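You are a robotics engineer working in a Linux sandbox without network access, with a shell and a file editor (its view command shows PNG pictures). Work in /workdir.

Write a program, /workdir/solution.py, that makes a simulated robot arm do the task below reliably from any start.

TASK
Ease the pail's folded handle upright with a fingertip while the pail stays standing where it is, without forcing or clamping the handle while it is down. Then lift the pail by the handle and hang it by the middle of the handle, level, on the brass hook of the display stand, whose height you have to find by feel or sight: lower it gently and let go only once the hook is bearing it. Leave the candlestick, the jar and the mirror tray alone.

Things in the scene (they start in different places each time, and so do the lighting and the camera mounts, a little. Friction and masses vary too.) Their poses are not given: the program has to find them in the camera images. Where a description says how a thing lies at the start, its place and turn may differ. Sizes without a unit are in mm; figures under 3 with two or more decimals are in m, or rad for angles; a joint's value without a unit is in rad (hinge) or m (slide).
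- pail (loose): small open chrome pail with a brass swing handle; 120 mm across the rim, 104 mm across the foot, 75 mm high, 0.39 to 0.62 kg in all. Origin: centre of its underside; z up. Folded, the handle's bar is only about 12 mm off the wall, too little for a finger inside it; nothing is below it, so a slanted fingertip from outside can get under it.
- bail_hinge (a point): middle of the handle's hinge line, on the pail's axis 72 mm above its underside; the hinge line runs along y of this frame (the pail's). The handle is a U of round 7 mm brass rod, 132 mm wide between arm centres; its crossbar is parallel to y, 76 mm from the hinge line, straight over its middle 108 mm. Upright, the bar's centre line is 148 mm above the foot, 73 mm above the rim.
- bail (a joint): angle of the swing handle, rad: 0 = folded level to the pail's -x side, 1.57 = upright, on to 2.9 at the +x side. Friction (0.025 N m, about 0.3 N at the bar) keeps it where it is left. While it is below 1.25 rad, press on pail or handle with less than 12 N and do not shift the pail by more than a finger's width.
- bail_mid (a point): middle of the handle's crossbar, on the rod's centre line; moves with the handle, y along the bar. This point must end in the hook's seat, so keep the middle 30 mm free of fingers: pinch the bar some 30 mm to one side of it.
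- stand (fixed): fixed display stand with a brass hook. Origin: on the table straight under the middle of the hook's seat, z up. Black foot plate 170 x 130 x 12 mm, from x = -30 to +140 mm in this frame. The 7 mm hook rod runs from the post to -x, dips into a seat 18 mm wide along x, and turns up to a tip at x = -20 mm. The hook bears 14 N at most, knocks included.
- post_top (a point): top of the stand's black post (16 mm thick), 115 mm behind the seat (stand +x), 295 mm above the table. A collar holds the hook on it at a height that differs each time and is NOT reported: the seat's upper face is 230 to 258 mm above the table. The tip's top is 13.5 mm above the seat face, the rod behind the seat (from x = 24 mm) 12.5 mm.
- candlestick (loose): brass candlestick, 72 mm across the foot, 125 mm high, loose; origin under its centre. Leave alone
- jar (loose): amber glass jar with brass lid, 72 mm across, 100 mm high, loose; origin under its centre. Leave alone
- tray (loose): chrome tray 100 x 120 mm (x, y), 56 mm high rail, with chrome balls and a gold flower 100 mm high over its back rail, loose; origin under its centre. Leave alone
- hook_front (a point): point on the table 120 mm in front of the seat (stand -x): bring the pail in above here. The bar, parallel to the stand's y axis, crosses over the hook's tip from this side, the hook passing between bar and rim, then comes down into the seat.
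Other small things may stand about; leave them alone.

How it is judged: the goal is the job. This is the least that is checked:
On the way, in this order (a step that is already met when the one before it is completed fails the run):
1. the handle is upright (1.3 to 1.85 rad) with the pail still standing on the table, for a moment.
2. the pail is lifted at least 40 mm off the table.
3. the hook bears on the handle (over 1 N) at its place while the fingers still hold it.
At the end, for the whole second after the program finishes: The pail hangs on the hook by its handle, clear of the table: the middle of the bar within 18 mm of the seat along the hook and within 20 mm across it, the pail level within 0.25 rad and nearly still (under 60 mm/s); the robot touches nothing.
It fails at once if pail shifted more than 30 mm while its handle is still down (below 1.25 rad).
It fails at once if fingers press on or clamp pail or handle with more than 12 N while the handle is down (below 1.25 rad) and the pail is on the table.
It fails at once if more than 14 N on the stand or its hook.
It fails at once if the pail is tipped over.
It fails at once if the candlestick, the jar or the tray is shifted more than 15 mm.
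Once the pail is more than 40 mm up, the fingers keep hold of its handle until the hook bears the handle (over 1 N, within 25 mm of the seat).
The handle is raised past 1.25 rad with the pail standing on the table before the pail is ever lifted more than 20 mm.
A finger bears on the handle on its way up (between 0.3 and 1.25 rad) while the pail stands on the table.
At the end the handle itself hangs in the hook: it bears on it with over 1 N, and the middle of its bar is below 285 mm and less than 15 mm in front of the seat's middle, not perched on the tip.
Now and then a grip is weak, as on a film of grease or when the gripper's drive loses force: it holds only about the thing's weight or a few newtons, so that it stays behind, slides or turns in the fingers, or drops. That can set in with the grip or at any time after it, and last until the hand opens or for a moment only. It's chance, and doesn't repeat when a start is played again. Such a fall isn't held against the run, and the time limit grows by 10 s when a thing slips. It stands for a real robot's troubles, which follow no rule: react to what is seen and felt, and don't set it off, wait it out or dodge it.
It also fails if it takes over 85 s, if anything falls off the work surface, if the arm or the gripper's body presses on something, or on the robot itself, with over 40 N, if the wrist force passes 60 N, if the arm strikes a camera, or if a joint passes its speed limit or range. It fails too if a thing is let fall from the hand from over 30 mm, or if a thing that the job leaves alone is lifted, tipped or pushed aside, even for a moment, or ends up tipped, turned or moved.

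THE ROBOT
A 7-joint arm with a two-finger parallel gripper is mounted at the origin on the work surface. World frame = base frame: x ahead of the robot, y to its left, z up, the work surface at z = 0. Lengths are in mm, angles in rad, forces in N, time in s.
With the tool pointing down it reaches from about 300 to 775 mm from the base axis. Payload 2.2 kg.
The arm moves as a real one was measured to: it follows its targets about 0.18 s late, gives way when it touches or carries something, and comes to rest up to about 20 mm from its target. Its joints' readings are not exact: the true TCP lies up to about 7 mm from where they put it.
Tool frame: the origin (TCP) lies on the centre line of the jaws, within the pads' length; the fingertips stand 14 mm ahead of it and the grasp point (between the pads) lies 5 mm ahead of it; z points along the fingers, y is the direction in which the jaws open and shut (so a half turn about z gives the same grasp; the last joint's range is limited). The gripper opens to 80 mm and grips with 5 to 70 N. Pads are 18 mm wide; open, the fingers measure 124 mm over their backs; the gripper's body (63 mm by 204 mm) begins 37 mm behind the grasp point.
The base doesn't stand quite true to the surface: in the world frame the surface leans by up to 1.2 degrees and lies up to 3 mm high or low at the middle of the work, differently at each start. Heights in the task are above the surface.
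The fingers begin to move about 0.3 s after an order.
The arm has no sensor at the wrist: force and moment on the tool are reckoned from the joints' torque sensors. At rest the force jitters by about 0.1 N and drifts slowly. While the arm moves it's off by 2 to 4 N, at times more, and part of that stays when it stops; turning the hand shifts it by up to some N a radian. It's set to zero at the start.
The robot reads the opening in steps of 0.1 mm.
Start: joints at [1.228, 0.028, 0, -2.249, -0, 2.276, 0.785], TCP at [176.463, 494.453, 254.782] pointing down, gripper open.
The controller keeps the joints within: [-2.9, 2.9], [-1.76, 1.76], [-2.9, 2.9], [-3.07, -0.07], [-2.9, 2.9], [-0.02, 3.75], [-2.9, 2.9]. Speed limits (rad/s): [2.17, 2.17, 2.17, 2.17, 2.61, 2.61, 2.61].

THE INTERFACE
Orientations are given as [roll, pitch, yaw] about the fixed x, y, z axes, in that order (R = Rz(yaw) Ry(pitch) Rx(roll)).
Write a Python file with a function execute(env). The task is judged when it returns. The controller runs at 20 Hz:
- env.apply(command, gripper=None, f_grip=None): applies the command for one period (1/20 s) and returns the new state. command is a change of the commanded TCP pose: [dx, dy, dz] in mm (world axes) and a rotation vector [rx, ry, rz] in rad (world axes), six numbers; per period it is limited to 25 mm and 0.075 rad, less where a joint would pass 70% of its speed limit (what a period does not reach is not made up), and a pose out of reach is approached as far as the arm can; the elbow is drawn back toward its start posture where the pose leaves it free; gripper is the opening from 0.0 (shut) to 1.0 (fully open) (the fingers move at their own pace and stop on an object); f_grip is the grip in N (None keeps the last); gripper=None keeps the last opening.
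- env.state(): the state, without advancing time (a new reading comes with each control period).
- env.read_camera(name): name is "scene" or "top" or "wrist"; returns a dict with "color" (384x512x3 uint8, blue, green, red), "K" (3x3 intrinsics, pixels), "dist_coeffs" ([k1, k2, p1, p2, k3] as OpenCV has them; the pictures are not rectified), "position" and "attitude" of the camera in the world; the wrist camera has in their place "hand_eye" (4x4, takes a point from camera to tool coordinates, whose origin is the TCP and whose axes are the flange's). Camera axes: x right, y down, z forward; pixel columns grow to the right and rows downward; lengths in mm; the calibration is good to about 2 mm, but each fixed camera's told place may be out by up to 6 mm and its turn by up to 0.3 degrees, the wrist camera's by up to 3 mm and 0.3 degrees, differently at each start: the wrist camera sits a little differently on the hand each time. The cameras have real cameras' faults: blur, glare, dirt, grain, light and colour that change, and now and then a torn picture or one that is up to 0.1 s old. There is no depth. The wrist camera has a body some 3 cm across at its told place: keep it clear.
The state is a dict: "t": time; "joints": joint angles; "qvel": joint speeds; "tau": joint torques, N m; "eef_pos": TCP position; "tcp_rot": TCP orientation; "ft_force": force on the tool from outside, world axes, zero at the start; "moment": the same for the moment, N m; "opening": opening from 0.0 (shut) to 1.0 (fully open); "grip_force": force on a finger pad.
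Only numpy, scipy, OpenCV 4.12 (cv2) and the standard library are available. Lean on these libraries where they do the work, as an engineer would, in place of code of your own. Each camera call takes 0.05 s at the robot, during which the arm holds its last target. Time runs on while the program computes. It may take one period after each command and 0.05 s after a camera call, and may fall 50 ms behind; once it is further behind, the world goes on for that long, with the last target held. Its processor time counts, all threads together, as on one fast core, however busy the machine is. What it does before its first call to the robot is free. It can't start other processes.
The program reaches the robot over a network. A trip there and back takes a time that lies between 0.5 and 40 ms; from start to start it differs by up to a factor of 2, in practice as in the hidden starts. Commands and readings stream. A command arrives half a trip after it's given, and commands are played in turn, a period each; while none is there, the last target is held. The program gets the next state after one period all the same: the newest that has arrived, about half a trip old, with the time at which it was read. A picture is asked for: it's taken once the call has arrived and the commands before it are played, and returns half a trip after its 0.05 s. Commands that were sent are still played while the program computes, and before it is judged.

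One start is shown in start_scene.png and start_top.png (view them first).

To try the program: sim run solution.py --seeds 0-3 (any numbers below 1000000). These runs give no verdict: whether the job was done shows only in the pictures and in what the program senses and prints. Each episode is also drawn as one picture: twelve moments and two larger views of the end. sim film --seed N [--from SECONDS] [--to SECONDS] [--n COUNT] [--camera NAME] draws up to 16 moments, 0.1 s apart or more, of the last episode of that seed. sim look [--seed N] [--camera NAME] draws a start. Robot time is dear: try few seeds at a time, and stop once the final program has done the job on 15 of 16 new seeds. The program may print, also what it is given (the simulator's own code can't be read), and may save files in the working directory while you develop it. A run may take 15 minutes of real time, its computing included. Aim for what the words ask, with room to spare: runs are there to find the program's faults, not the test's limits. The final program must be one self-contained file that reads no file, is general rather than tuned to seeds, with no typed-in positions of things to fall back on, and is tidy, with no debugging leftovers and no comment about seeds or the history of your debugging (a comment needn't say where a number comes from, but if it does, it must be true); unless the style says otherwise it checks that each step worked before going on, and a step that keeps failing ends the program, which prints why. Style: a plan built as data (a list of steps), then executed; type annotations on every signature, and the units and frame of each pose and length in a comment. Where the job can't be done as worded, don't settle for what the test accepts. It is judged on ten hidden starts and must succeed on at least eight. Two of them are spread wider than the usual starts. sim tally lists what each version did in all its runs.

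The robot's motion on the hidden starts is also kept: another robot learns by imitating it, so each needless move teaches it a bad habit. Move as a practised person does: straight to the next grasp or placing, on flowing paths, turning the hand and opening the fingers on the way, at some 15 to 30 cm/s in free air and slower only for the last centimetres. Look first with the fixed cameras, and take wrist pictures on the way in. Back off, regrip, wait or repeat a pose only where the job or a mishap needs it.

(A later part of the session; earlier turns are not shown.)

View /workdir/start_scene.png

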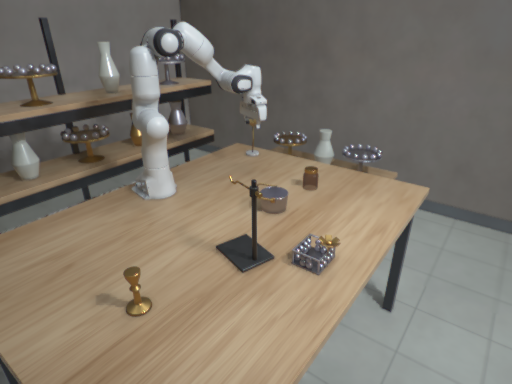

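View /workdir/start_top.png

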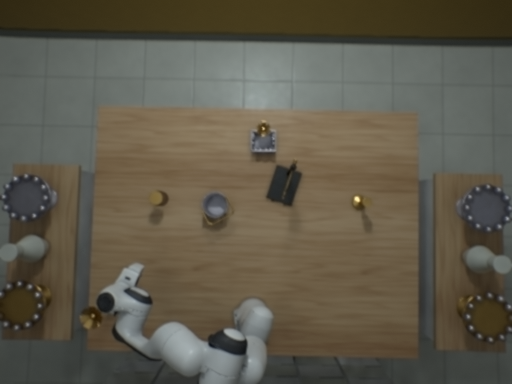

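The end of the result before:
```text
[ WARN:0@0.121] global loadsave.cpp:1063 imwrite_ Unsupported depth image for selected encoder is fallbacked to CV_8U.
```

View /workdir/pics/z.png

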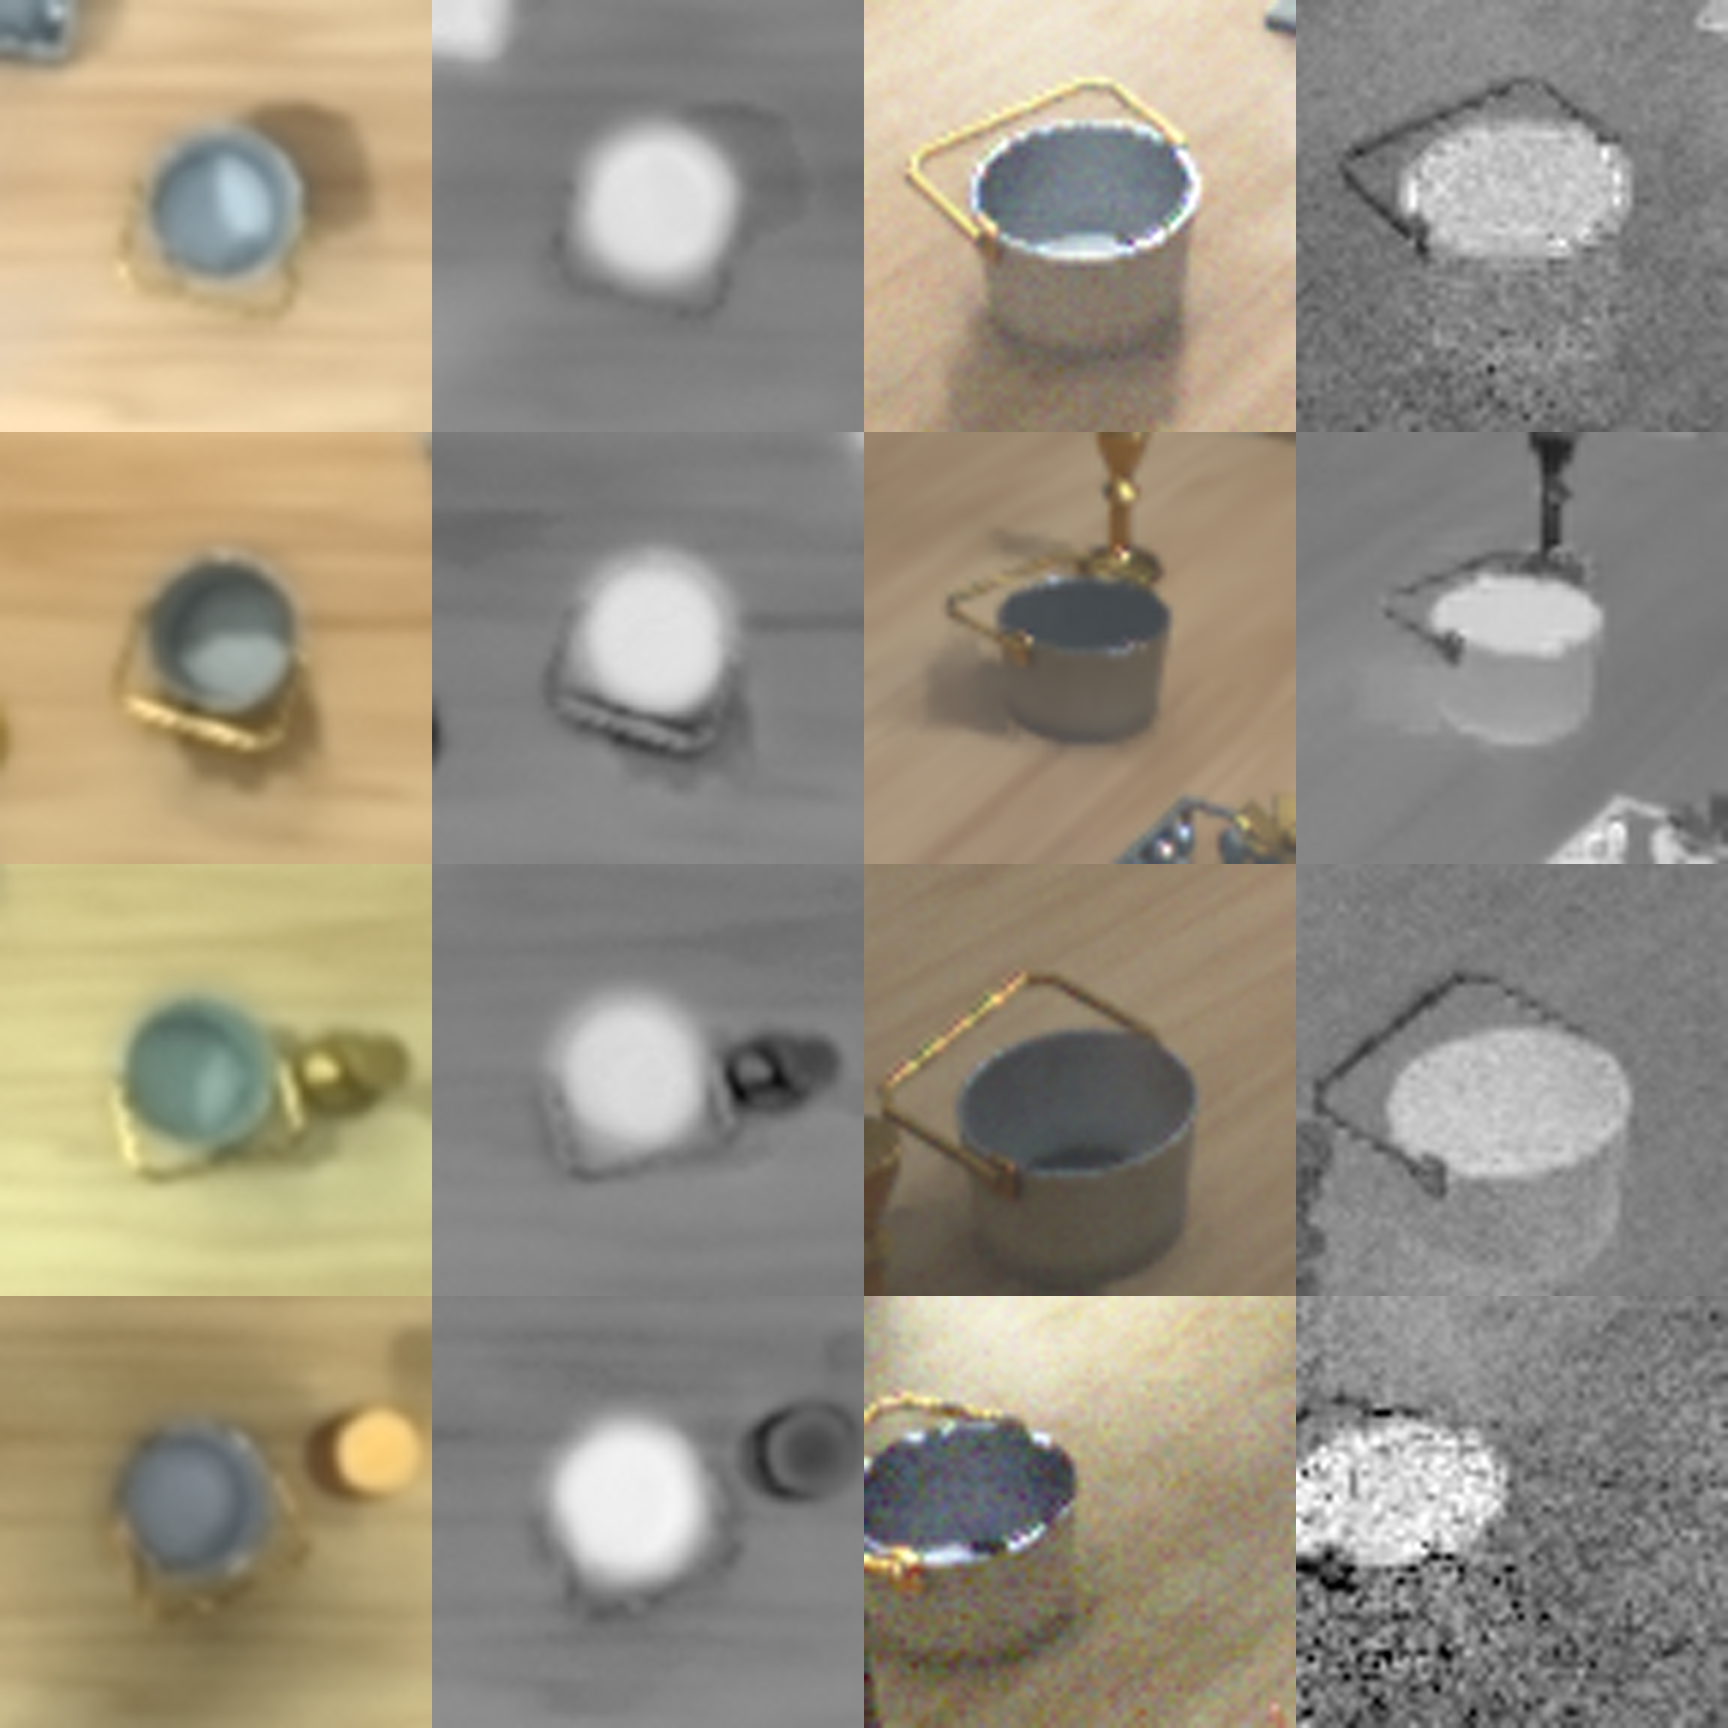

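```bash
cd /workdir; cat > vis.py <<'E'
from __future__ import annotations
from dataclasses import dataclass
from typing import Callable
import cv2, numpy as np
from scipy.spatial.transform import Rotation as Rot
from scipy.optimize import least_squares
cv2.setNumThreads(1)
Array=np.ndarray
def pose(p,r=None):
    T=np.eye(4);T[:3,3]=p
    if r is not None:T[:3,:3]=r.as_matrix()
    return T
def carry(T,p): return p@T[:3,:3].T+T[:3,3]
class View:
    def __init__(s,shots,tool=None):
        sh=shots[0]
        s.K,s.dist=sh['K'],sh['dist_coeffs']
        s.T=tool@sh['hand_eye'] if tool is not None else pose(sh['position'],Rot.from_euler('xyz',sh['attitude']))
        s.color=np.mean([x['color'] for x in shots],axis=0,dtype=np.float32)
        L=np.log(cv2.GaussianBlur(s.color,(0,0),0.8)+8)
        s.blue=L[...,0]-.5*(L[...,1]+L[...,2]); s.dark=-.5*(L[...,1]+L[...,2])
    def project(s,P):
        c=(P-s.T[:3,3])@s.T[:3,:3]; z=np.maximum(c[...,2],1.);x=c[...,0]/z;y=c[...,1]/z
        k1,k2,p1,p2,k3=s.dist;r=np.minimum(x*x+y*y,1.2);g=1+r*(k1+r*(k2+r*k3))
        return np.stack([s.K[0,0]*(x*g+2*p1*x*y+p2*(r+2*x*x))+s.K[0,2],s.K[1,1]*(y*g+p1*(r+2*y*y)+2*p2*x*y)+s.K[1,2]],-1)
def sample(im,uv):
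    u=uv.reshape(-1,uv.shape[-2],2).astype(np.float32)
    return cv2.remap(im,u,None,cv2.INTER_LINEAR,borderMode=cv2.BORDER_REPLICATE).reshape(uv.shape[:-1])
STEP=5.
GX,GY=np.meshgrid(np.arange(150,950,STEP),np.arange(-600,600,STEP),indexing='ij')
def plan(v,im,z): return sample(im,v.project(np.dstack([GX,GY,np.full_like(GX,z)])))
def match(m,t):
    h=t.shape[0]//2
    return np.pad(cv2.matchTemplate(m,t.astype(np.float32),cv2.TM_CCOEFF_NORMED),h,constant_values=-1)
def tgrid(h):
    a=np.arange(-h,h+1,STEP);return np.meshgrid(a,a,indexing='ij')
def coarse_pail(vs):
    x,y=tgrid(80);t=np.clip((59-np.hypot(x,y))/8+.5,0,1)
    return np.mean([match(plan(v,v.blue,75),t) for v in vs],0)
def coarse_stand(vs):
    x,y=tgrid(115);ms=[plan(v,v.blue+.5*v.dark,12) for v in vs];out=[]
    for a in np.arange(-np.pi/2,np.pi/2,np.pi/12):
        u=x*np.cos(a)+y*np.sin(a);w=-x*np.sin(a)+y*np.cos(a)
        t=np.clip(np.minimum(85-abs(u),65-abs(w))/8+.5,0,1)
        out.append(np.mean([match(m,t) for m in ms],0))
    return np.array(out)
if __name__=='__main__':
    import pickle,time
    for s in range(48):
        d=pickle.load(open(f'data/s{s}.pkl','rb'));t0=time.process_time()
        vs=[View(d[n]) for n in('top','scene')];o=f'{s:2d} '
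        for S in (coarse_pail(vs)[None],coarse_stand(vs)):
            for k in range(2):
                a,i,j=np.unravel_index(S.argmax(),S.shape)
                o+=f'({GX[i,j]:4.0f} {GY[i,j]:4.0f} {a:2d} {S[a,i,j]:.2f}) '
                S[:,np.hypot(GX-GX[i,j],GY-GY[i,j])<80]=-1
            o+=' | '
        print(o,round(time.process_time()-t0,3))
E
OMP_NUM_THREADS=1 python3 vis.py
```

```text
 0 ( 635 -185  0 0.91) ( 480  345  0 0.60)  | ( 630  165  7 0.80) ( 810  -20  1 0.73)  |  0.046
 1 ( 640  250  0 0.91) ( 380  270  0 0.43)  | ( 645 -115  6 0.78) ( 800 -355  3 0.76)  |  0.029
 2 ( 660 -145  0 0.94) ( 765  -10  0 0.42)  | ( 650  145  5 0.84) ( 790  -10  0 0.55)  |  0.041
 3 ( 435  245  0 0.88) ( 810  -40  0 0.48)  | ( 580 -255  5 0.91) ( 820  -25  0 0.82)  |  0.027
 4 ( 645  -95  0 0.91) ( 415 -520  0 0.51)  | ( 600  130  5 0.88) ( 795   40  1 0.67)  |  0.028
 5 ( 640  285  0 0.91) ( 815  -35  0 0.47)  | ( 600 -250  5 0.88) ( 830  -10  1 0.73)  |  0.037
 6 ( 570 -205  0 0.94) ( 755   -5  0 0.50)  | ( 610  275  6 0.91) ( 760   25  1 0.79)  |  0.032
 7 ( 590  250  0 0.88) ( 780   10  0 0.46)  | ( 585 -290  7 0.91) ( 785   40  0 0.82)  |  0.026
 8 ( 550 -145  0 0.90) ( 790  -10  0 0.45)  | ( 635   90  6 0.85) ( 825   15  2 0.64)  |  0.033
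 9 ( 615  345  0 0.86) ( 770   -5  0 0.46)  | ( 635 -190  7 0.89) ( 785   30  1 0.74)  |  0.026
10 ( 645 -270  0 0.93) ( 825   15  0 0.49)  | ( 605  110  7 0.91) ( 830   40  1 0.78)  |  0.026
11 ( 640 -235  0 0.95) ( 775  -80  0 0.43)  | ( 595  170  5 0.89) ( 780  -35  0 0.79)  |  0.028
12 ( 675  240  0 0.87) ( 865  -90  0 0.46)  | ( 580 -265  5 0.84) ( 660  290  2 0.72)  |  0.027
13 ( 560  140  0 0.72) ( 805  -25  0 0.45)  | ( 680 -150  5 0.89) ( 815   10  1 0.67)  |  0.026
14 ( 470  325  0 0.91) ( 805  -30  0 0.49)  | ( 625 -150  7 0.91) ( 815    0  1 0.82)  |  0.028
15 ( 535 -225  0 0.88) ( 800 -520  0 0.44)  | ( 585  215  6 0.90) ( 785    5  0 0.82)  |  0.028
16 ( 495  230  0 0.86) ( 815  -50  0 0.49)  | ( 625 -165  7 0.92) ( 825  -20  1 0.77)  |  0.025
17 ( 540 -270  0 0.88) ( 825  500  0 0.46)  | ( 575  320  6 0.87) ( 810  -25  1 0.75)  |  0.026
18 ( 535  140  0 0.92) ( 790    5  0 0.49)  | ( 595 -160  6 0.89) ( 800   30  1 0.80)  |  0.026
19 ( 670  200  0 0.93) ( 820  -50  0 0.49)  | ( 620  -90  6 0.90) ( 825   10  0 0.75)  |  0.027
20 ( 490  140  0 0.88) ( 765  -20  0 0.46)  | ( 570 -105  7 0.93) ( 780    5  0 0.77)  |  0.027
21 ( 585 -270  0 0.90) ( 590  270  0 0.44)  | ( 570  290  5 0.90) ( 765   20  0 0.83)  |  0.026
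22 ( 600  220  0 0.92) ( 810  -15  0 0.48)  | ( 630 -155  7 0.93) ( 810   25  0 0.80)  |  0.027
23 ( 595 -135  0 0.92) ( 795   10  0 0.46)  | ( 650  160  5 0.91) ( 770 -340  1 0.68)  |  0.026
24 ( 485  205  0 0.89) ( 785   -5  0 0.44)  | ( 550 -305  5 0.82) ( 775   30  1 0.81)  |  0.026
25 ( 450 -300  0 0.93) ( 835  -85  0 0.39)  | ( 610  100  7 0.87) ( 805  -15  1 0.76)  |  0.027
26 ( 520 -240  0 0.93) ( 370 -420  0 0.43)  | ( 555  225  5 0.88) ( 780  -35  1 0.79)  |  0.029
27 ( 510  320  0 0.90) ( 805  -65  0 0.49)  | ( 640 -275  5 0.92) ( 800  -30  1 0.79)  |  0.036
28 ( 700  -60  0 0.93) ( 850  -35  0 0.47)  | ( 550  325  7 0.92) ( 830   25  1 0.68)  |  0.026
29 ( 520 -190  0 0.93) ( 855  -85  0 0.40)  | ( 640   95  6 0.85) ( 830  -40  1 0.78)  |  0.027
30 ( 535 -220  0 0.93) ( 575  -70  0 0.39)  | ( 595  175  5 0.87) ( 800   -5 11 0.80)  |  0.026
31 ( 640  230  0 0.86) ( 790  -65  0 0.54)  | ( 660 -225  5 0.91) ( 780   -5  1 0.78)  |  0.031
32 ( 505  210  0 0.92) ( 830  -25  0 0.48)  | ( 590 -245  6 0.88) ( 825   15  1 0.80)  |  0.026
33 ( 530  280  0 0.90) ( 430 -170  0 0.48)  | ( 645 -155  6 0.88) ( 830    5  1 0.75)  |  0.025
34 ( 560 -300  0 0.93) ( 770  -50  0 0.46)  | ( 610  260  7 0.92) ( 765    5  1 0.82)  |  0.026
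35 ( 630  160  0 0.92) ( 780  325  0 0.43)  | ( 590 -300  7 0.88) ( 780    5  1 0.77)  |  0.028
36 ( 535 -300  0 0.94) ( 790  -35  0 0.47)  | ( 675  110  7 0.87) ( 810  -45  1 0.66)  |  0.026
37 ( 645  205  0 0.86) ( 825  -40  0 0.45)  | ( 605 -255  5 0.93) ( 830  -20  0 0.67)  |  0.027
38 ( 625 -270  0 0.90) ( 825 -480  0 0.49)  | ( 625   70  6 0.84) ( 600 -250  3 0.67)  |  0.025
39 ( 540  160  0 0.77) ( 865 -290  0 0.48)  | ( 650 -140  5 0.88) ( 805   40  1 0.77)  |  0.028
40 ( 570  250  0 0.76) ( 755    0  0 0.47)  | ( 595 -170  6 0.89) ( 780   15  0 0.73)  |  0.025
41 ( 570 -220  0 0.94) ( 785   10  0 0.46)  | ( 625  255  6 0.92) ( 795   50  0 0.82)  |  0.026
42 ( 600 -295  0 0.95) ( 780  -35  0 0.48)  | ( 520  300  7 0.93) ( 780   -5  1 0.84)  |  0.031
43 ( 540 -230  0 0.90) ( 810  -50  0 0.46)  | ( 630  200  5 0.88) ( 805   15  1 0.76)  |  0.032
44 ( 620 -280  0 0.94) ( 865 -350  0 0.55)  | ( 550  335  6 0.88) ( 820  -40  1 0.84)  |  0.029
45 ( 510 -295  0 0.83) ( 805  -50  0 0.49)  | ( 605  120  6 0.88) ( 805   15  0 0.71)  |  0.029
46 ( 610 -305  0 0.94) ( 850  -15  0 0.48)  | ( 665   90  7 0.90) ( 355 -135  5 0.60)  |  0.03
47 ( 595 -150  0 0.91) ( 795  -25  0 0.40)  | ( 625  185  7 0.86) ( 770   20  0 0.79)  |  0.031
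```

```bash
cd /workdir; python3 - <<'E'
s=open('vis.py').read()
s=s[:s.index("if __name__")]
s+='''
@dataclass
class Curve:
    pts:Array; kind:str; radius:float=0.
def line(a,b,n): return np.linspace(a,b,n,dtype=float)
def placed(q,pts):
    # q: (...,6) x y z yaw rx ry
    R=Rot.from_euler('zxy',q[...,3:6].reshape(-1,3)).as_matrix().reshape(q.shape[:-1]+(3,3))
    return pts@np.swapaxes(R,-1,-2)+q[...,None,:3]
A=np.linspace(0,2*np.pi,48,endpoint=False)
RIM=np.stack([60*np.cos(A),60*np.sin(A),75+0*A],1)
def pail_model(q):
    th=q[...,6,None]
    def bail(r,y): return placed(q,np.stack([-r*np.cos(th),y+0*th,72+r*np.sin(th)],-1))
    r=np.linspace(22,60,8);y=np.linspace(-50,50,21)
    return [Curve(placed(q,RIM),'rim'),Curve(bail(76+0*y,y),'brass',3.5),Curve(bail(r,66+0*r),'brass',3.5),Curve(bail(r,-66+0*r),'brass',3.5)]
def stand_model(q):
    h=q[...,6,None,None]*np.array([0,0,1.])
    c=np.array([[-30,-65,12],[140,-65,12],[140,65,12],[-30,65,12],[-30,-65,12.]])
    out=[Curve(placed(q,line(a,b,12)[1:-1]),'plate') for a,b in zip(c,c[1:])]
    out.append(Curve(placed(q,line([115,0,40],[115,0,215],16)),'post',8))
    for a,b,n in [([28,0,9],[95,0,9],14),([11,0,-1.8],[22,0,7.3],3),([-7,0,-3.5],[7,0,-3.5],4),([-18,0,7.5],[-11,0,-1],3)]:
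        out.append(Curve(placed(q,line(a,b,n)+h),'brass',3.5))
    return out
def probe(v,c,offs):
    uv=v.project(c.pts);t=np.gradient(uv,axis=-2);n=np.stack([-t[...,1],t[...,0]],-1);n/=np.linalg.norm(n,axis=-1,keepdims=True)+1e-9
    im={'rim':v.blue,'brass':-v.blue,'plate':v.blue+.5*v.dark,'post':v.blue+.5*v.dark}[c.kind]
    def at(d): return sample(im,uv+n*(offs.reshape((-1,)+(1,)*(uv.ndim-1))+d)[...,None])
    g=1.6
    if c.radius:
        w=c.radius*v.K[0,0]/np.maximum((c.pts-v.T[:3,3])@v.T[:3,2],10);i=np.maximum(w-g,0)
        r=.5*(at(i)+at(-i)-at(w+g)-at(-w-g))
        a,b=at(i)-at(w+g),at(-i)-at(-w-g)
        r=.5*(a+b) if 0 else np.minimum(.5*(a+b),2*np.minimum(a,b)+.02)
    else: r=at(-g)-at(g)
    inside=(uv>3).all(-1)&(uv<[508,380]).all(-1)
    return uv,n,r*inside
SAT={'rim':.2,'brass':.12,'plate':.3,'post':.3}
def score(vs,curves):
    return sum(np.tanh(probe(v,c,np.zeros(1))[2][0]/SAT[c.kind]).sum(-1) for v in vs for c in curves)/len(vs)/sum(c.pts.shape[-2] for c in curves)
def search(vs,model,q,axes,pick=slice(None)):
    g=np.stack(np.meshgrid(*axes.values(),indexing='ij'),-1).reshape(-1,len(axes))
    Q=np.tile(q,(len(g),1));Q[:,list(axes)]+=g
    s=score(vs,model(Q)[pick]);return Q[s.argmax()],s.max()
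def refine(vs,model,q,sig,reach=(4,2,1.5),q0=None):
    q0=q.copy() if q0 is None else q0
    for R in reach:
        offs=np.linspace(-R,R,17);obs=[]
        for v in vs:
            U,N,W=[],[],[]
            for c in model(q):
                uv,n,r=probe(v,c,offs);k=r.argmax(0);pk=r.max(0)
                w=np.maximum(r-.8*pk,0)+1e-9;o=offs@w/w.sum(0)
                U.append(uv+n*o[:,None]);N.append(n);W.append(np.clip(pk/SAT[c.kind]-.2,0,1)*(k>0)*(k<16))
            obs.append((v,np.vstack(U),np.vstack(N),np.hstack(W)))
        def res(Q):
            P=np.concatenate([c.pts for c in model(Q)],-2)
            return np.concatenate([((v.project(P)-U)*N).sum(-1)*W for v,U,N,W in obs],-1)
        for _ in range(3):
            r=res(np.vstack([q,q+np.diag(sig*1e-3)]));J=(r[1:]-r[0]).T*1e3
            w=1/(1+(r[0]/(.25*R+.3))**2)
            q=q+sig*np.linalg.solve(J.T@(J*w[:,None])+np.eye(7),-J.T@(w*r[0])-(q-q0)/sig)
    return q,score(vs,model(q))
def find_pail(vs):
    S=coarse_pail(vs);i,j=np.unravel_index(S.argmax(),S.shape)
    q=np.array([GX[i,j],GY[i,j],0,0,0,0,0.])
    q,_=refine(vs,lambda q:pail_model(q)[:1],q,np.array([10,10,6,.01,.001,.001,.01]))
    q,s=search(vs,pail_model,q,{3:np.arange(-np.pi,np.pi,.07),6:np.arange(0,1.6,.08)},slice(1,None))
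    return refine(vs,pail_model,q,np.array([10,10,6,.2,.003,.003,.2]))
def find_stand(vs):
    S=coarse_stand(vs);out=[]
    for k in range(3):
        a,i,j=np.unravel_index(S.argmax(),S.shape)
        S[:,np.hypot(GX-GX[i,j],GY-GY[i,j])<80]=-1
        for yaw in (-np.pi/2+a*np.pi/12+np.array([0,np.pi])):
            q=np.array([GX[i,j]-55*np.cos(yaw),GY[i,j]-55*np.sin(yaw),0,yaw,0,0,244])
            q,s=refine(vs,lambda q:stand_model(q)[:5],q,np.array([10,10,6,.2,.008,.008,1]),(5,3))
            out.append((s,q))
    out.sort(key=lambda x:-x[0]);q=out[0][1]
    q,s=search(vs,stand_model,q,{6:np.arange(-18,18.1,1.5),3:np.arange(-.04,.041,.02)},slice(5,None))
    return refine(vs,stand_model,q,np.array([10,10,6,.2,.008,.008,8]))+([round(float(o[0]),2) for o in out[:3]],)
def draw(v,curves,k=3,box=None):
    im=cv2.resize(v.color,None,fx=k,fy=k,interpolation=cv2.INTER_CUBIC).clip(0,255).astype(np.uint8)
    for c in curves:
        for u in v.project(c.pts): cv2.circle(im,tuple(int(x) for x in (u+.5)*k),1,(0,255,0) if c.kind!='brass' else (255,0,255),-1)
    return im
if __name__=='__main__':
    import pickle,time
    np.set_printoptions(precision=2,suppress=True,linewidth=200,floatmode='fixed')
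    for s in range(48):
        d=pickle.load(open(f'data/s{s}.pkl','rb'));t0=time.process_time()
        vs=[View(d[n]) for n in('top','scene')]
        p,sp=find_pail(vs);st,ss,o=find_stand(vs)
        print(s,p[[0,1,2,3,6]],round(sp,2),st[[0,1,2,3,6]],round(ss,2),o,round(time.process_time()-t0,3))
'''
open('vis.py','w').write(s)
E
OMP_NUM_THREADS=1 python3 vis.py
```

```text
0 [ 638.60 -191.98    9.24   -0.26    0.08] 0.65 [578.37 154.44   4.24   0.14 258.27] 0.51 [0.56, 0.4, 0.21] 0.255
1 [636.00 258.46  -8.13   0.60   0.12] 0.62 [ 579.38 -100.50  -17.24   -0.06  254.06] 0.61 [0.64, 0.4, 0.37] 0.255
2 [ 661.06 -146.71    1.90   -0.25    0.16] 0.66 [596.17 161.23   1.03  -0.29 258.99] 0.65 [0.72, 0.48, 0.24] 0.241
3 [434.25 246.29  -6.51   1.33   0.16] 0.48 [ 525.43 -242.20   -7.43   -0.21  242.96] 0.57 [0.75, 0.56, 0.32] 0.238
4 [ 649.41 -100.11    6.33   -0.14    0.27] 0.67 [548.99 135.47   2.79  -0.21 252.96] 0.65 [0.78, 0.56, 0.41] 0.226
5 [636.51 281.07   3.41  -0.37   0.12] 0.56 [ 538.55 -229.85  -11.94   -0.27  261.70] 0.69 [0.77, 0.52, 0.27] 0.228
6 [ 572.18 -206.62    4.78   -0.21    0.07] 0.64 [553.97 289.72  -2.91  -0.12 241.92] 0.74 [0.75, 0.58, 0.3] 0.234
7 [594.44 239.58   9.33  -1.48   0.07] 0.52 [ 534.24 -300.58   -0.75    0.19  253.04] 0.69 [0.74, 0.55, 0.36] 0.23
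8 [ 544.67 -141.99   -9.07    0.27    0.08] 0.68 [573.78 104.37 -15.00  -0.08 248.27] 0.67 [0.76, 0.52, 0.33] 0.229
9 [619.01 339.19   4.96   0.10   0.26] 0.6 [ 580.42 -202.66    1.85    0.24  263.93] 0.71 [0.76, 0.54, 0.26] 0.245
10 [ 647.05 -269.55   -1.39   -0.25    0.28] 0.65 [548.04  96.80  -0.88   0.19 246.81] 0.69 [0.82, 0.52, 0.35] 0.267
11 [ 635.45 -228.77   -6.41   -0.59    0.07] 0.64 [536.19 191.44 -14.57  -0.23 254.21] 0.65 [0.72, 0.6, 0.22] 0.266
12 [668.82 253.35 -12.71   1.10   0.12] 0.48 [ 518.51 -250.77  -11.67   -0.23  266.45] 0.55 [0.72, 0.5, 0.28] 0.286
13 [560.61 134.66   0.58  -0.24   0.22] 0.48 [ 624.26 -128.38   -7.47   -0.32  263.95] 0.55 [0.59, 0.48, 0.25] 0.295
14 [463.60 327.51  -4.72   0.73   0.27] 0.59 [ 565.07 -155.46   -3.86    0.13  252.18] 0.74 [0.81, 0.56, 0.43] 0.285
15 [ 527.36 -217.89  -12.29    2.45    1.33] 0.47 [525.43 230.76  -8.46  -0.09 250.10] 0.69 [0.85, 0.58, 0.35] 0.273
16 [485.23 234.98  -3.86  -1.15   0.08] 0.48 [ 574.22 -175.88    2.19    0.21  252.46] 0.54 [0.65, 0.49, 0.32] 0.283
17 [ 530.79 -264.53  -13.57   -0.01    0.17] 0.66 [513.08 329.32 -13.17   0.09 261.10] 0.56 [0.73, 0.46, 0.33] 0.29
18 [528.59 140.63  -3.33  -0.38   0.11] 0.61 [ 535.21 -157.72   -9.38    0.04  260.82] 0.67 [0.72, 0.49, 0.41] 0.279
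19 [671.37 199.59   3.61  -0.33   0.05] 0.57 [557.04 -88.64  -6.20   0.03 258.14] 0.5 [0.55, 0.46, 0.4] 0.302
20 [487.84 143.89  -5.77  -0.21   0.12] 0.56 [ 515.75 -116.19   -6.34    0.29  254.13] 0.78 [0.82, 0.64, 0.35] 0.307
21 [ 587.89 -274.97    7.56   -0.34    0.23] 0.62 [516.47 314.68  -5.76  -0.27 249.80] 0.39 [0.61, 0.44, 0.29] 0.3
22 [597.29 221.86  -0.74  -0.21   0.06] 0.63 [ 574.78 -164.89   -1.89    0.20  238.87] 0.73 [0.85, 0.57, 0.24] 0.272
23 [ 596.29 -139.54    5.69   -1.96   -0.12] 0.5 [592.85 172.80  -2.13  -0.17 251.27] 0.66 [0.81, 0.55, 0.3] 0.274
24 [475.72 212.69  -8.03   0.11   0.11] 0.55 [ 490.06 -285.38  -14.42   -0.25  259.02] 0.61 [0.66, 0.51, 0.34] 0.26
25 [ 442.96 -297.46   -6.13   -0.36    0.08] 0.59 [550.11  96.22 -12.05   0.16 257.57] 0.62 [0.79, 0.51, 0.28] 0.256
26 [ 518.58 -236.07   -6.38    0.06    0.29] 0.59 [496.38 249.33 -12.19  -0.19 258.83] 0.53 [0.7, 0.68, 0.37] 0.248
27 [506.66 315.72   3.26  -0.24   0.19] 0.55 [ 589.75 -266.29   -1.56   -0.18  233.41] 0.41 [0.6, 0.55, 0.25] 0.266
28 [700.06 -59.10  -2.18  -0.49   0.11] 0.52 [488.96 323.49  -9.53   0.28 246.83] 0.77 [0.79, 0.57, 0.3] 0.281
29 [ 514.80 -186.45   -5.38   -0.10    0.11] 0.58 [582.41 106.13 -11.95  -0.07 256.32] 0.63 [0.74, 0.48, 0.3] 0.276
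30 [ 529.42 -216.66   -7.60   -0.11    0.15] 0.62 [536.61 199.72 -17.08  -0.21 241.36] 0.71 [0.85, 0.58, 0.3] 0.261
31 [647.85 223.67   8.89   1.52  -0.00] 0.46 [ 600.14 -219.04    1.45   -0.20  254.06] 0.51 [0.69, 0.53, 0.34] 0.244
32 [503.63 209.88  -3.50  -0.25   0.26] 0.55 [ 529.35 -246.33   -8.15    0.09  240.43] 0.68 [0.79, 0.56, 0.31] 0.292
33 [531.85 275.75   0.42   0.04   0.08] 0.58 [ 586.35 -154.15   -4.37    0.02  266.26] 0.68 [0.78, 0.5, 0.35] 0.32
34 [ 560.08 -297.58   -3.50    0.06    0.13] 0.59 [550.22 257.53  -8.12   0.24 255.48] 0.68 [0.79, 0.55, 0.42] 0.333
35 [628.75 159.34  -3.25   0.11   0.04] 0.6 [ 531.44 -309.94  -10.50    0.24  250.57] 0.7 [0.74, 0.58, 0.28] 0.339
36 [ 534.44 -298.89   -0.38   -0.52    0.19] 0.61 [625.04 100.33  -4.72   0.23 237.34] 0.62 [0.74, 0.48, 0.39] 0.287
37 [639.31 212.80 -11.00  -0.18   0.20] 0.53 [ 547.64 -237.23   -3.09   -0.26  250.96] 0.48 [0.63, 0.53, 0.22] 0.314
38 [ 618.56 -269.89   -2.64    0.19    0.38] 0.49 [560.16  78.77 -13.64  -0.01 256.82] 0.5 [0.66, 0.48, 0.27] 0.269
39 [540.02 162.85  -2.85  -0.57   0.07] 0.46 [ 596.28 -131.12   -1.57   -0.17  239.71] 0.64 [0.68, 0.44, 0.32] 0.295
40 [565.15 236.33  11.09  -2.02   0.14] 0.3 [ 555.88 -170.31   11.84   -0.10  248.85] 0.45 [0.49, 0.43, 0.31] 0.289
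41 [ 569.01 -223.31    2.55    0.03    0.18] 0.54 [567.18 259.24 -10.34   0.07 261.46] 0.59 [0.81, 0.58, 0.28] 0.281
42 [ 597.14 -293.66   -3.32   -0.17    0.13] 0.54 [465.61 294.73  -2.77   0.17 259.00] 0.56 [0.79, 0.62, 0.39] 0.312
43 [ 546.26 -234.38    7.16    0.02    0.30] 0.69 [573.54 205.67   0.37  -0.12 257.97] 0.59 [0.82, 0.56, 0.36] 0.278
44 [ 619.16 -281.66    1.03    0.17    0.24] 0.57 [487.00 356.32 -14.23  -0.09 243.38] 0.5 [0.69, 0.53, 0.31] 0.261
45 [ 518.02 -303.65   14.06    0.38    0.04] 0.71 [552.14 111.56   9.53   0.03 252.76] 0.73 [0.83, 0.46, 0.2] 0.295
46 [ 612.83 -304.93    3.54    0.06    0.25] 0.73 [612.13  83.67  -3.52   0.16 235.70] 0.64 [0.69, 0.48, 0.2] 0.298
47 [ 588.74 -151.37   -2.01   -0.10    0.04] 0.59 [559.04 184.06 -15.17   0.22 255.58] 0.54 [0.74, 0.54, 0.29] 0.253
```

```bash
cd /workdir; cat > ov.py <<'E'
from vis import *
import pickle,sys
rows=[]
for s in map(int,sys.argv[1:]):
    d=pickle.load(open(f'data/s{s}.pkl','rb'));vs=[View(d[n]) for n in('top','scene')]
    p,_=find_pail(vs);st=find_stand(vs)[0];r=[]
    for v in vs:
      for c,cur,h,k in ((p[:3]+[0,0,70],pail_model(p),32,6),(st[:3]+[60,0,140],stand_model(st),64,3)):
        im=cv2.copyMakeBorder(draw(v,cur,k),200,200,200,200,0);u=(v.project(c)*k+200).astype(int)
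        r.append(im[u[1]-192:u[1]+192,u[0]-192:u[0]+192])
    rows.append(np.hstack(r))
cv2.imwrite('pics/z.png',np.vstack(rows))
E
python3 ov.py 3 7 15 26 40
```

View /workdir/pics/z.png

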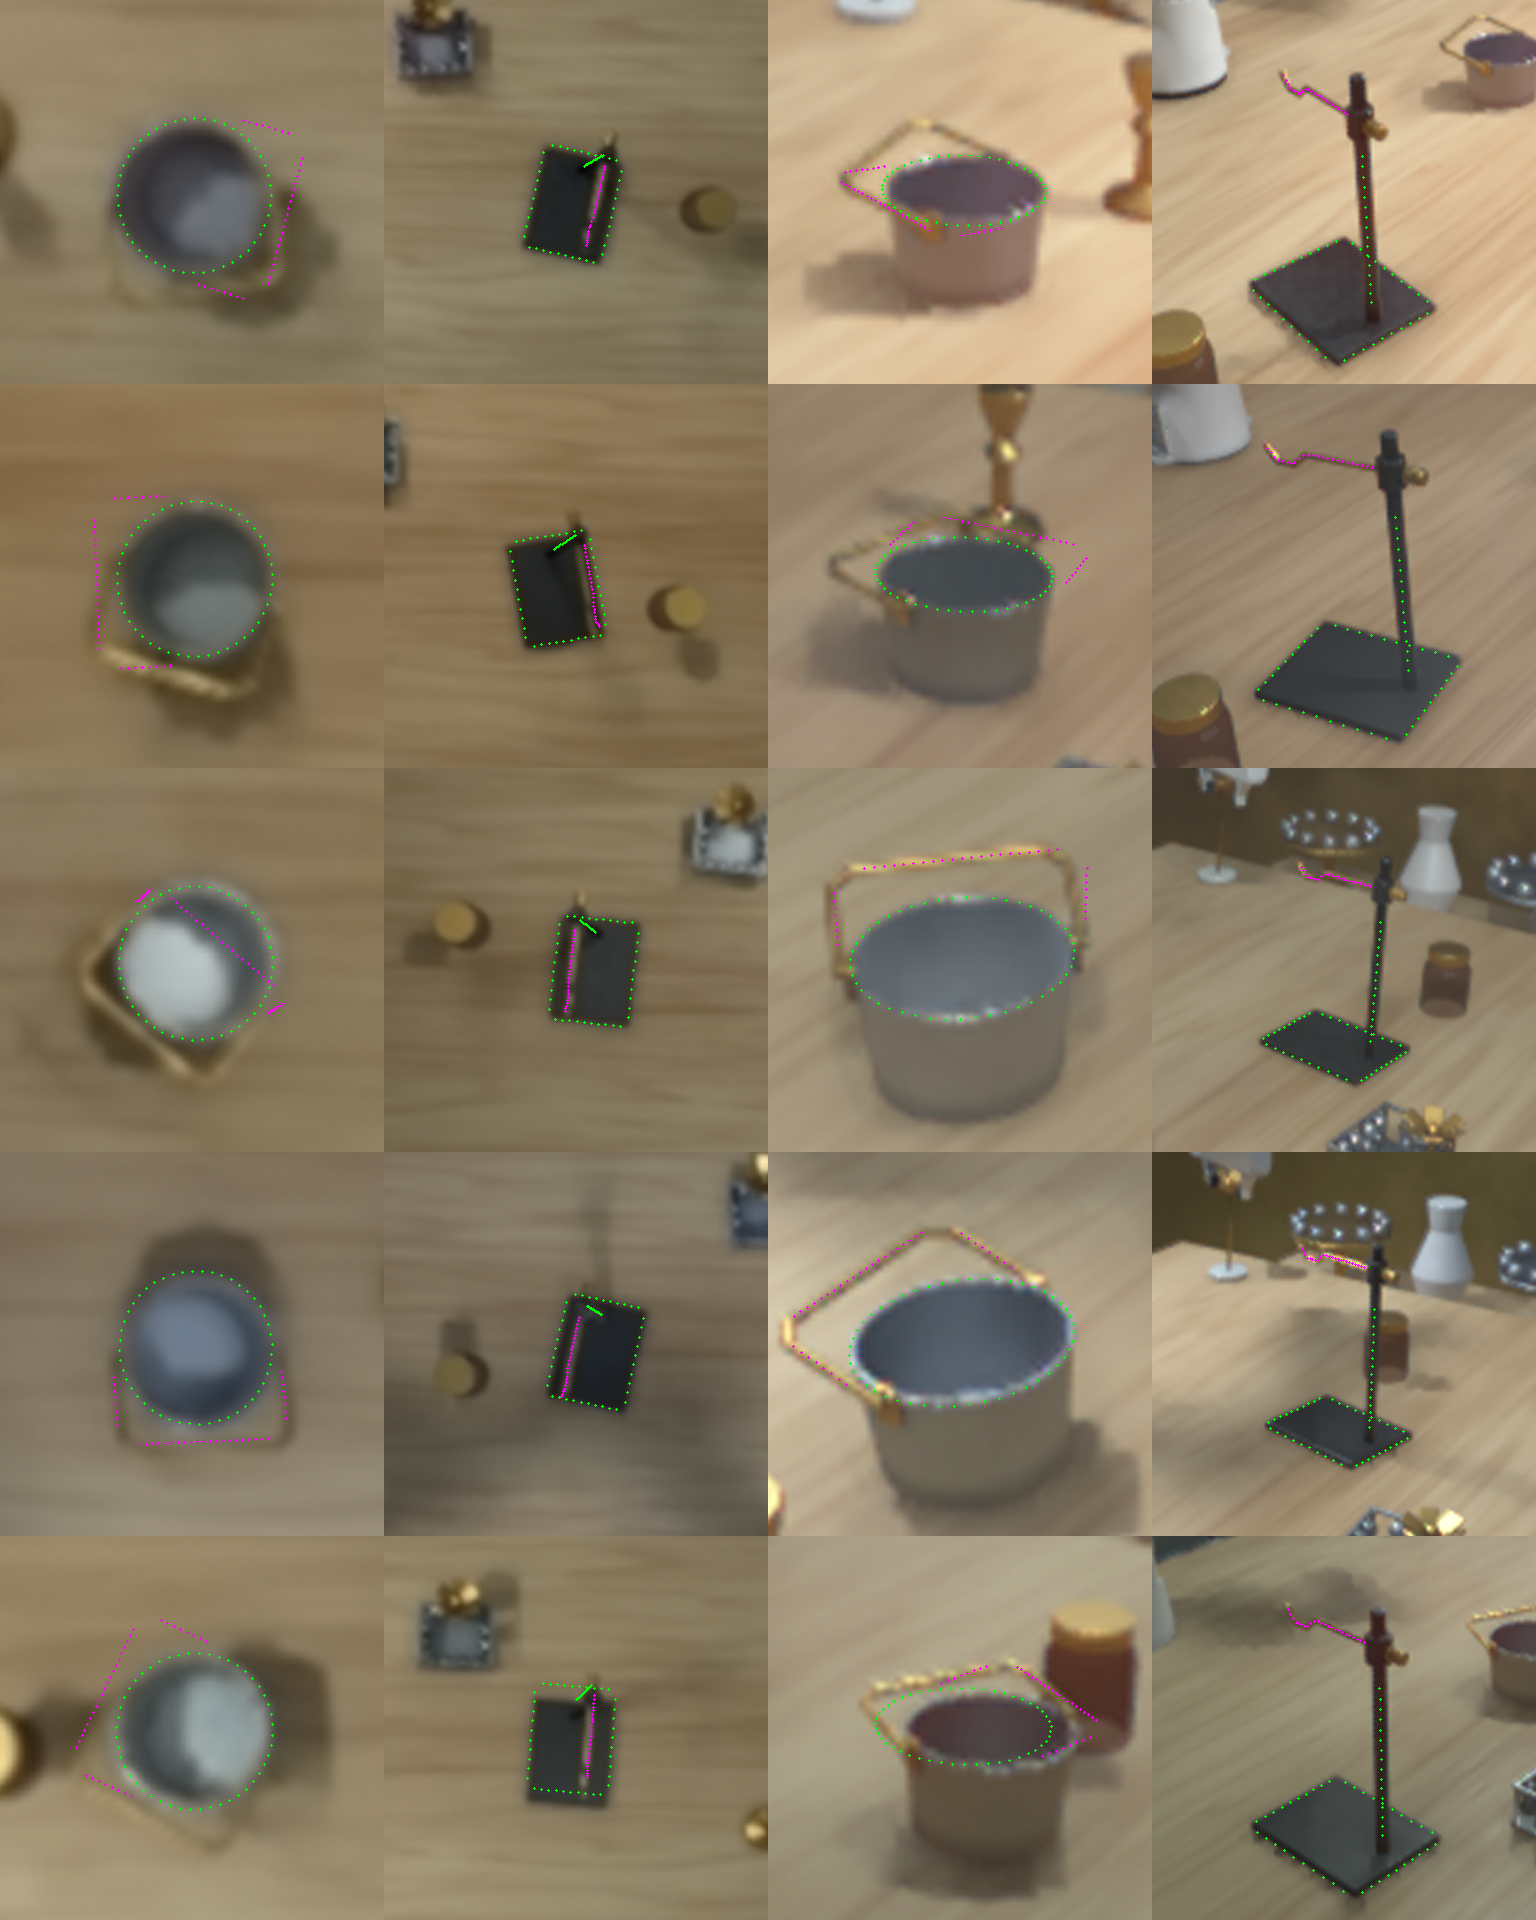

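```bash
cd /workdir; cat > kin.py <<'E'
import numpy as np
from scipy.spatial.transform import Rotation as Rot
DH=[(0,333,0),(0,0,-np.pi/2),(0,316,np.pi/2),(82.5,0,np.pi/2),(-82.5,384,-np.pi/2),(0,0,np.pi/2),(88,0,np.pi/2)]
def fk(q,L=103.4):
    T=np.eye(4);fr=[]
    for (a,d,al),t in zip(DH,q):
        c,s,ca,sa=np.cos(t),np.sin(t),np.cos(al),np.sin(al)
        T=T@np.array([[c,-s,0,a],[s*ca,c*ca,-sa,-d*sa],[s*sa,c*sa,ca,d*ca],[0,0,0,1]]);fr.append(T)
    E=np.eye(4);E[:3,:3]=Rot.from_euler('z',-np.pi/4).as_matrix();E[2,3]=107+L
    return T@E,fr
Q0=np.array([1.228,0.028,0,-2.249,0,2.276,0.785])
def ik(p,R,q=Q0):
    q=q.copy()
    for i in range(300):
        T,fr=fk(q);e=np.r_[(p-T[:3,3])/1000,(R*Rot.from_matrix(T[:3,:3]).inv()).as_rotvec()]
        J=np.array([np.r_[np.cross(f[:3,2],T[:3,3]-f[:3,3])/1000,f[:3,2]] for f in fr]).T
        Ji=np.linalg.pinv(J);n=(Q0-q)*0.02;n[0]=0
        q+=Ji@e*min(1,.05/np.linalg.norm(e)+1e-9)+(np.eye(7)-Ji@J)@n
    return q
if __name__=='__main__':
    np.set_printoptions(precision=2,suppress=True)
    print(fk(Q0)[0])
    for x,y,yaw in [(430,245,0),(400,150,.3),(485,140,-.2),(443,-297,-.36),(443,-297,.6),(640,258,.6),(640,258,-.6),(700,-60,-.5)]:
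        for t in (30,40):
            R=Rot.from_euler('z',yaw)*Rot.from_euler('y',-np.radians(t))*Rot.from_euler('xyz',[np.pi,0,np.pi/2])
            p=np.array([x,y,0])+Rot.from_euler('z',yaw).apply([-70,-30,75])
            print(x,y,yaw,t,ik(p,R),R.apply([0,0,1]))
E
python3 kin.py
```

```text
[[  0.34   0.94  -0.   176.4 ]
 [  0.94  -0.34  -0.   494.27]
 [ -0.    -0.    -1.   249.65]
 [  0.     0.     0.     1.  ]]
430 245 0 30 [ 0.14  0.22  0.33 -2.6  -2.04  2.82  1.65] [ 0.5   0.   -0.87]
430 245 0 40 [ 0.25  0.2   0.3  -2.64 -2.23  2.64  1.91] [ 0.64  0.   -0.77]
400 150 0.3 30 [-1.46  0.76  1.27 -2.83 -2.38  2.59  0.84] [ 0.48  0.15 -0.87]
400 150 0.3 40 [-0.16  0.09  0.42 -2.79 -3.14  2.71  2.3 ] [ 0.61  0.19 -0.77]
485 140 -0.2 30 [-0.18  0.24  0.39 -2.57 -2.06  2.83  1.61] [ 0.49 -0.1  -0.87]
485 140 -0.2 40 [-0.08  0.22  0.37 -2.62 -2.28  2.65  1.89] [ 0.63 -0.13 -0.77]
443 -297 -0.36 30 [-0.69  0.43 -0.23 -2.63 -0.77  3.65 -0.52] [ 0.47 -0.18 -0.87]
443 -297 -0.36 40 [-2.2   1.03  1.11 -2.46 -2.47  2.76  0.48] [ 0.6  -0.23 -0.77]
443 -297 0.6 30 [ 1.   -1.24 -1.95 -2.21 -1.04  2.45 -1.71] [ 0.41  0.28 -0.87]
443 -297 0.6 40 [ 0.93 -1.37 -1.94 -2.2  -0.97  2.47 -1.84] [ 0.53  0.36 -0.77]
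640 258 0.6 30 [-0.15  0.66  0.3  -2.1  -0.96  3.24 -0.36] [ 0.41  0.28 -0.87]
640 258 0.6 40 [ 0.23  0.69 -0.12 -2.14 -0.83  3.63 -0.33] [ 0.53  0.36 -0.77]
640 258 -0.6 30 [ 1.01  0.65 -0.53 -2.04 -0.52  2.78  0.89] [ 0.41 -0.28 -0.87]
640 258 -0.6 40 [ 1.26  0.77 -0.76 -2.06 -0.57  2.82  1.05] [ 0.53 -0.36 -0.77]
700 -60 -0.5 30 [ 0.37  0.64 -0.51 -2.17 -0.53  3.23  0.27] [ 0.44 -0.24 -0.87]
700 -60 -0.5 40 [-0.35  0.59  0.24 -2.02 -1.98  2.79  1.4 ] [ 0.56 -0.31 -0.77]
```

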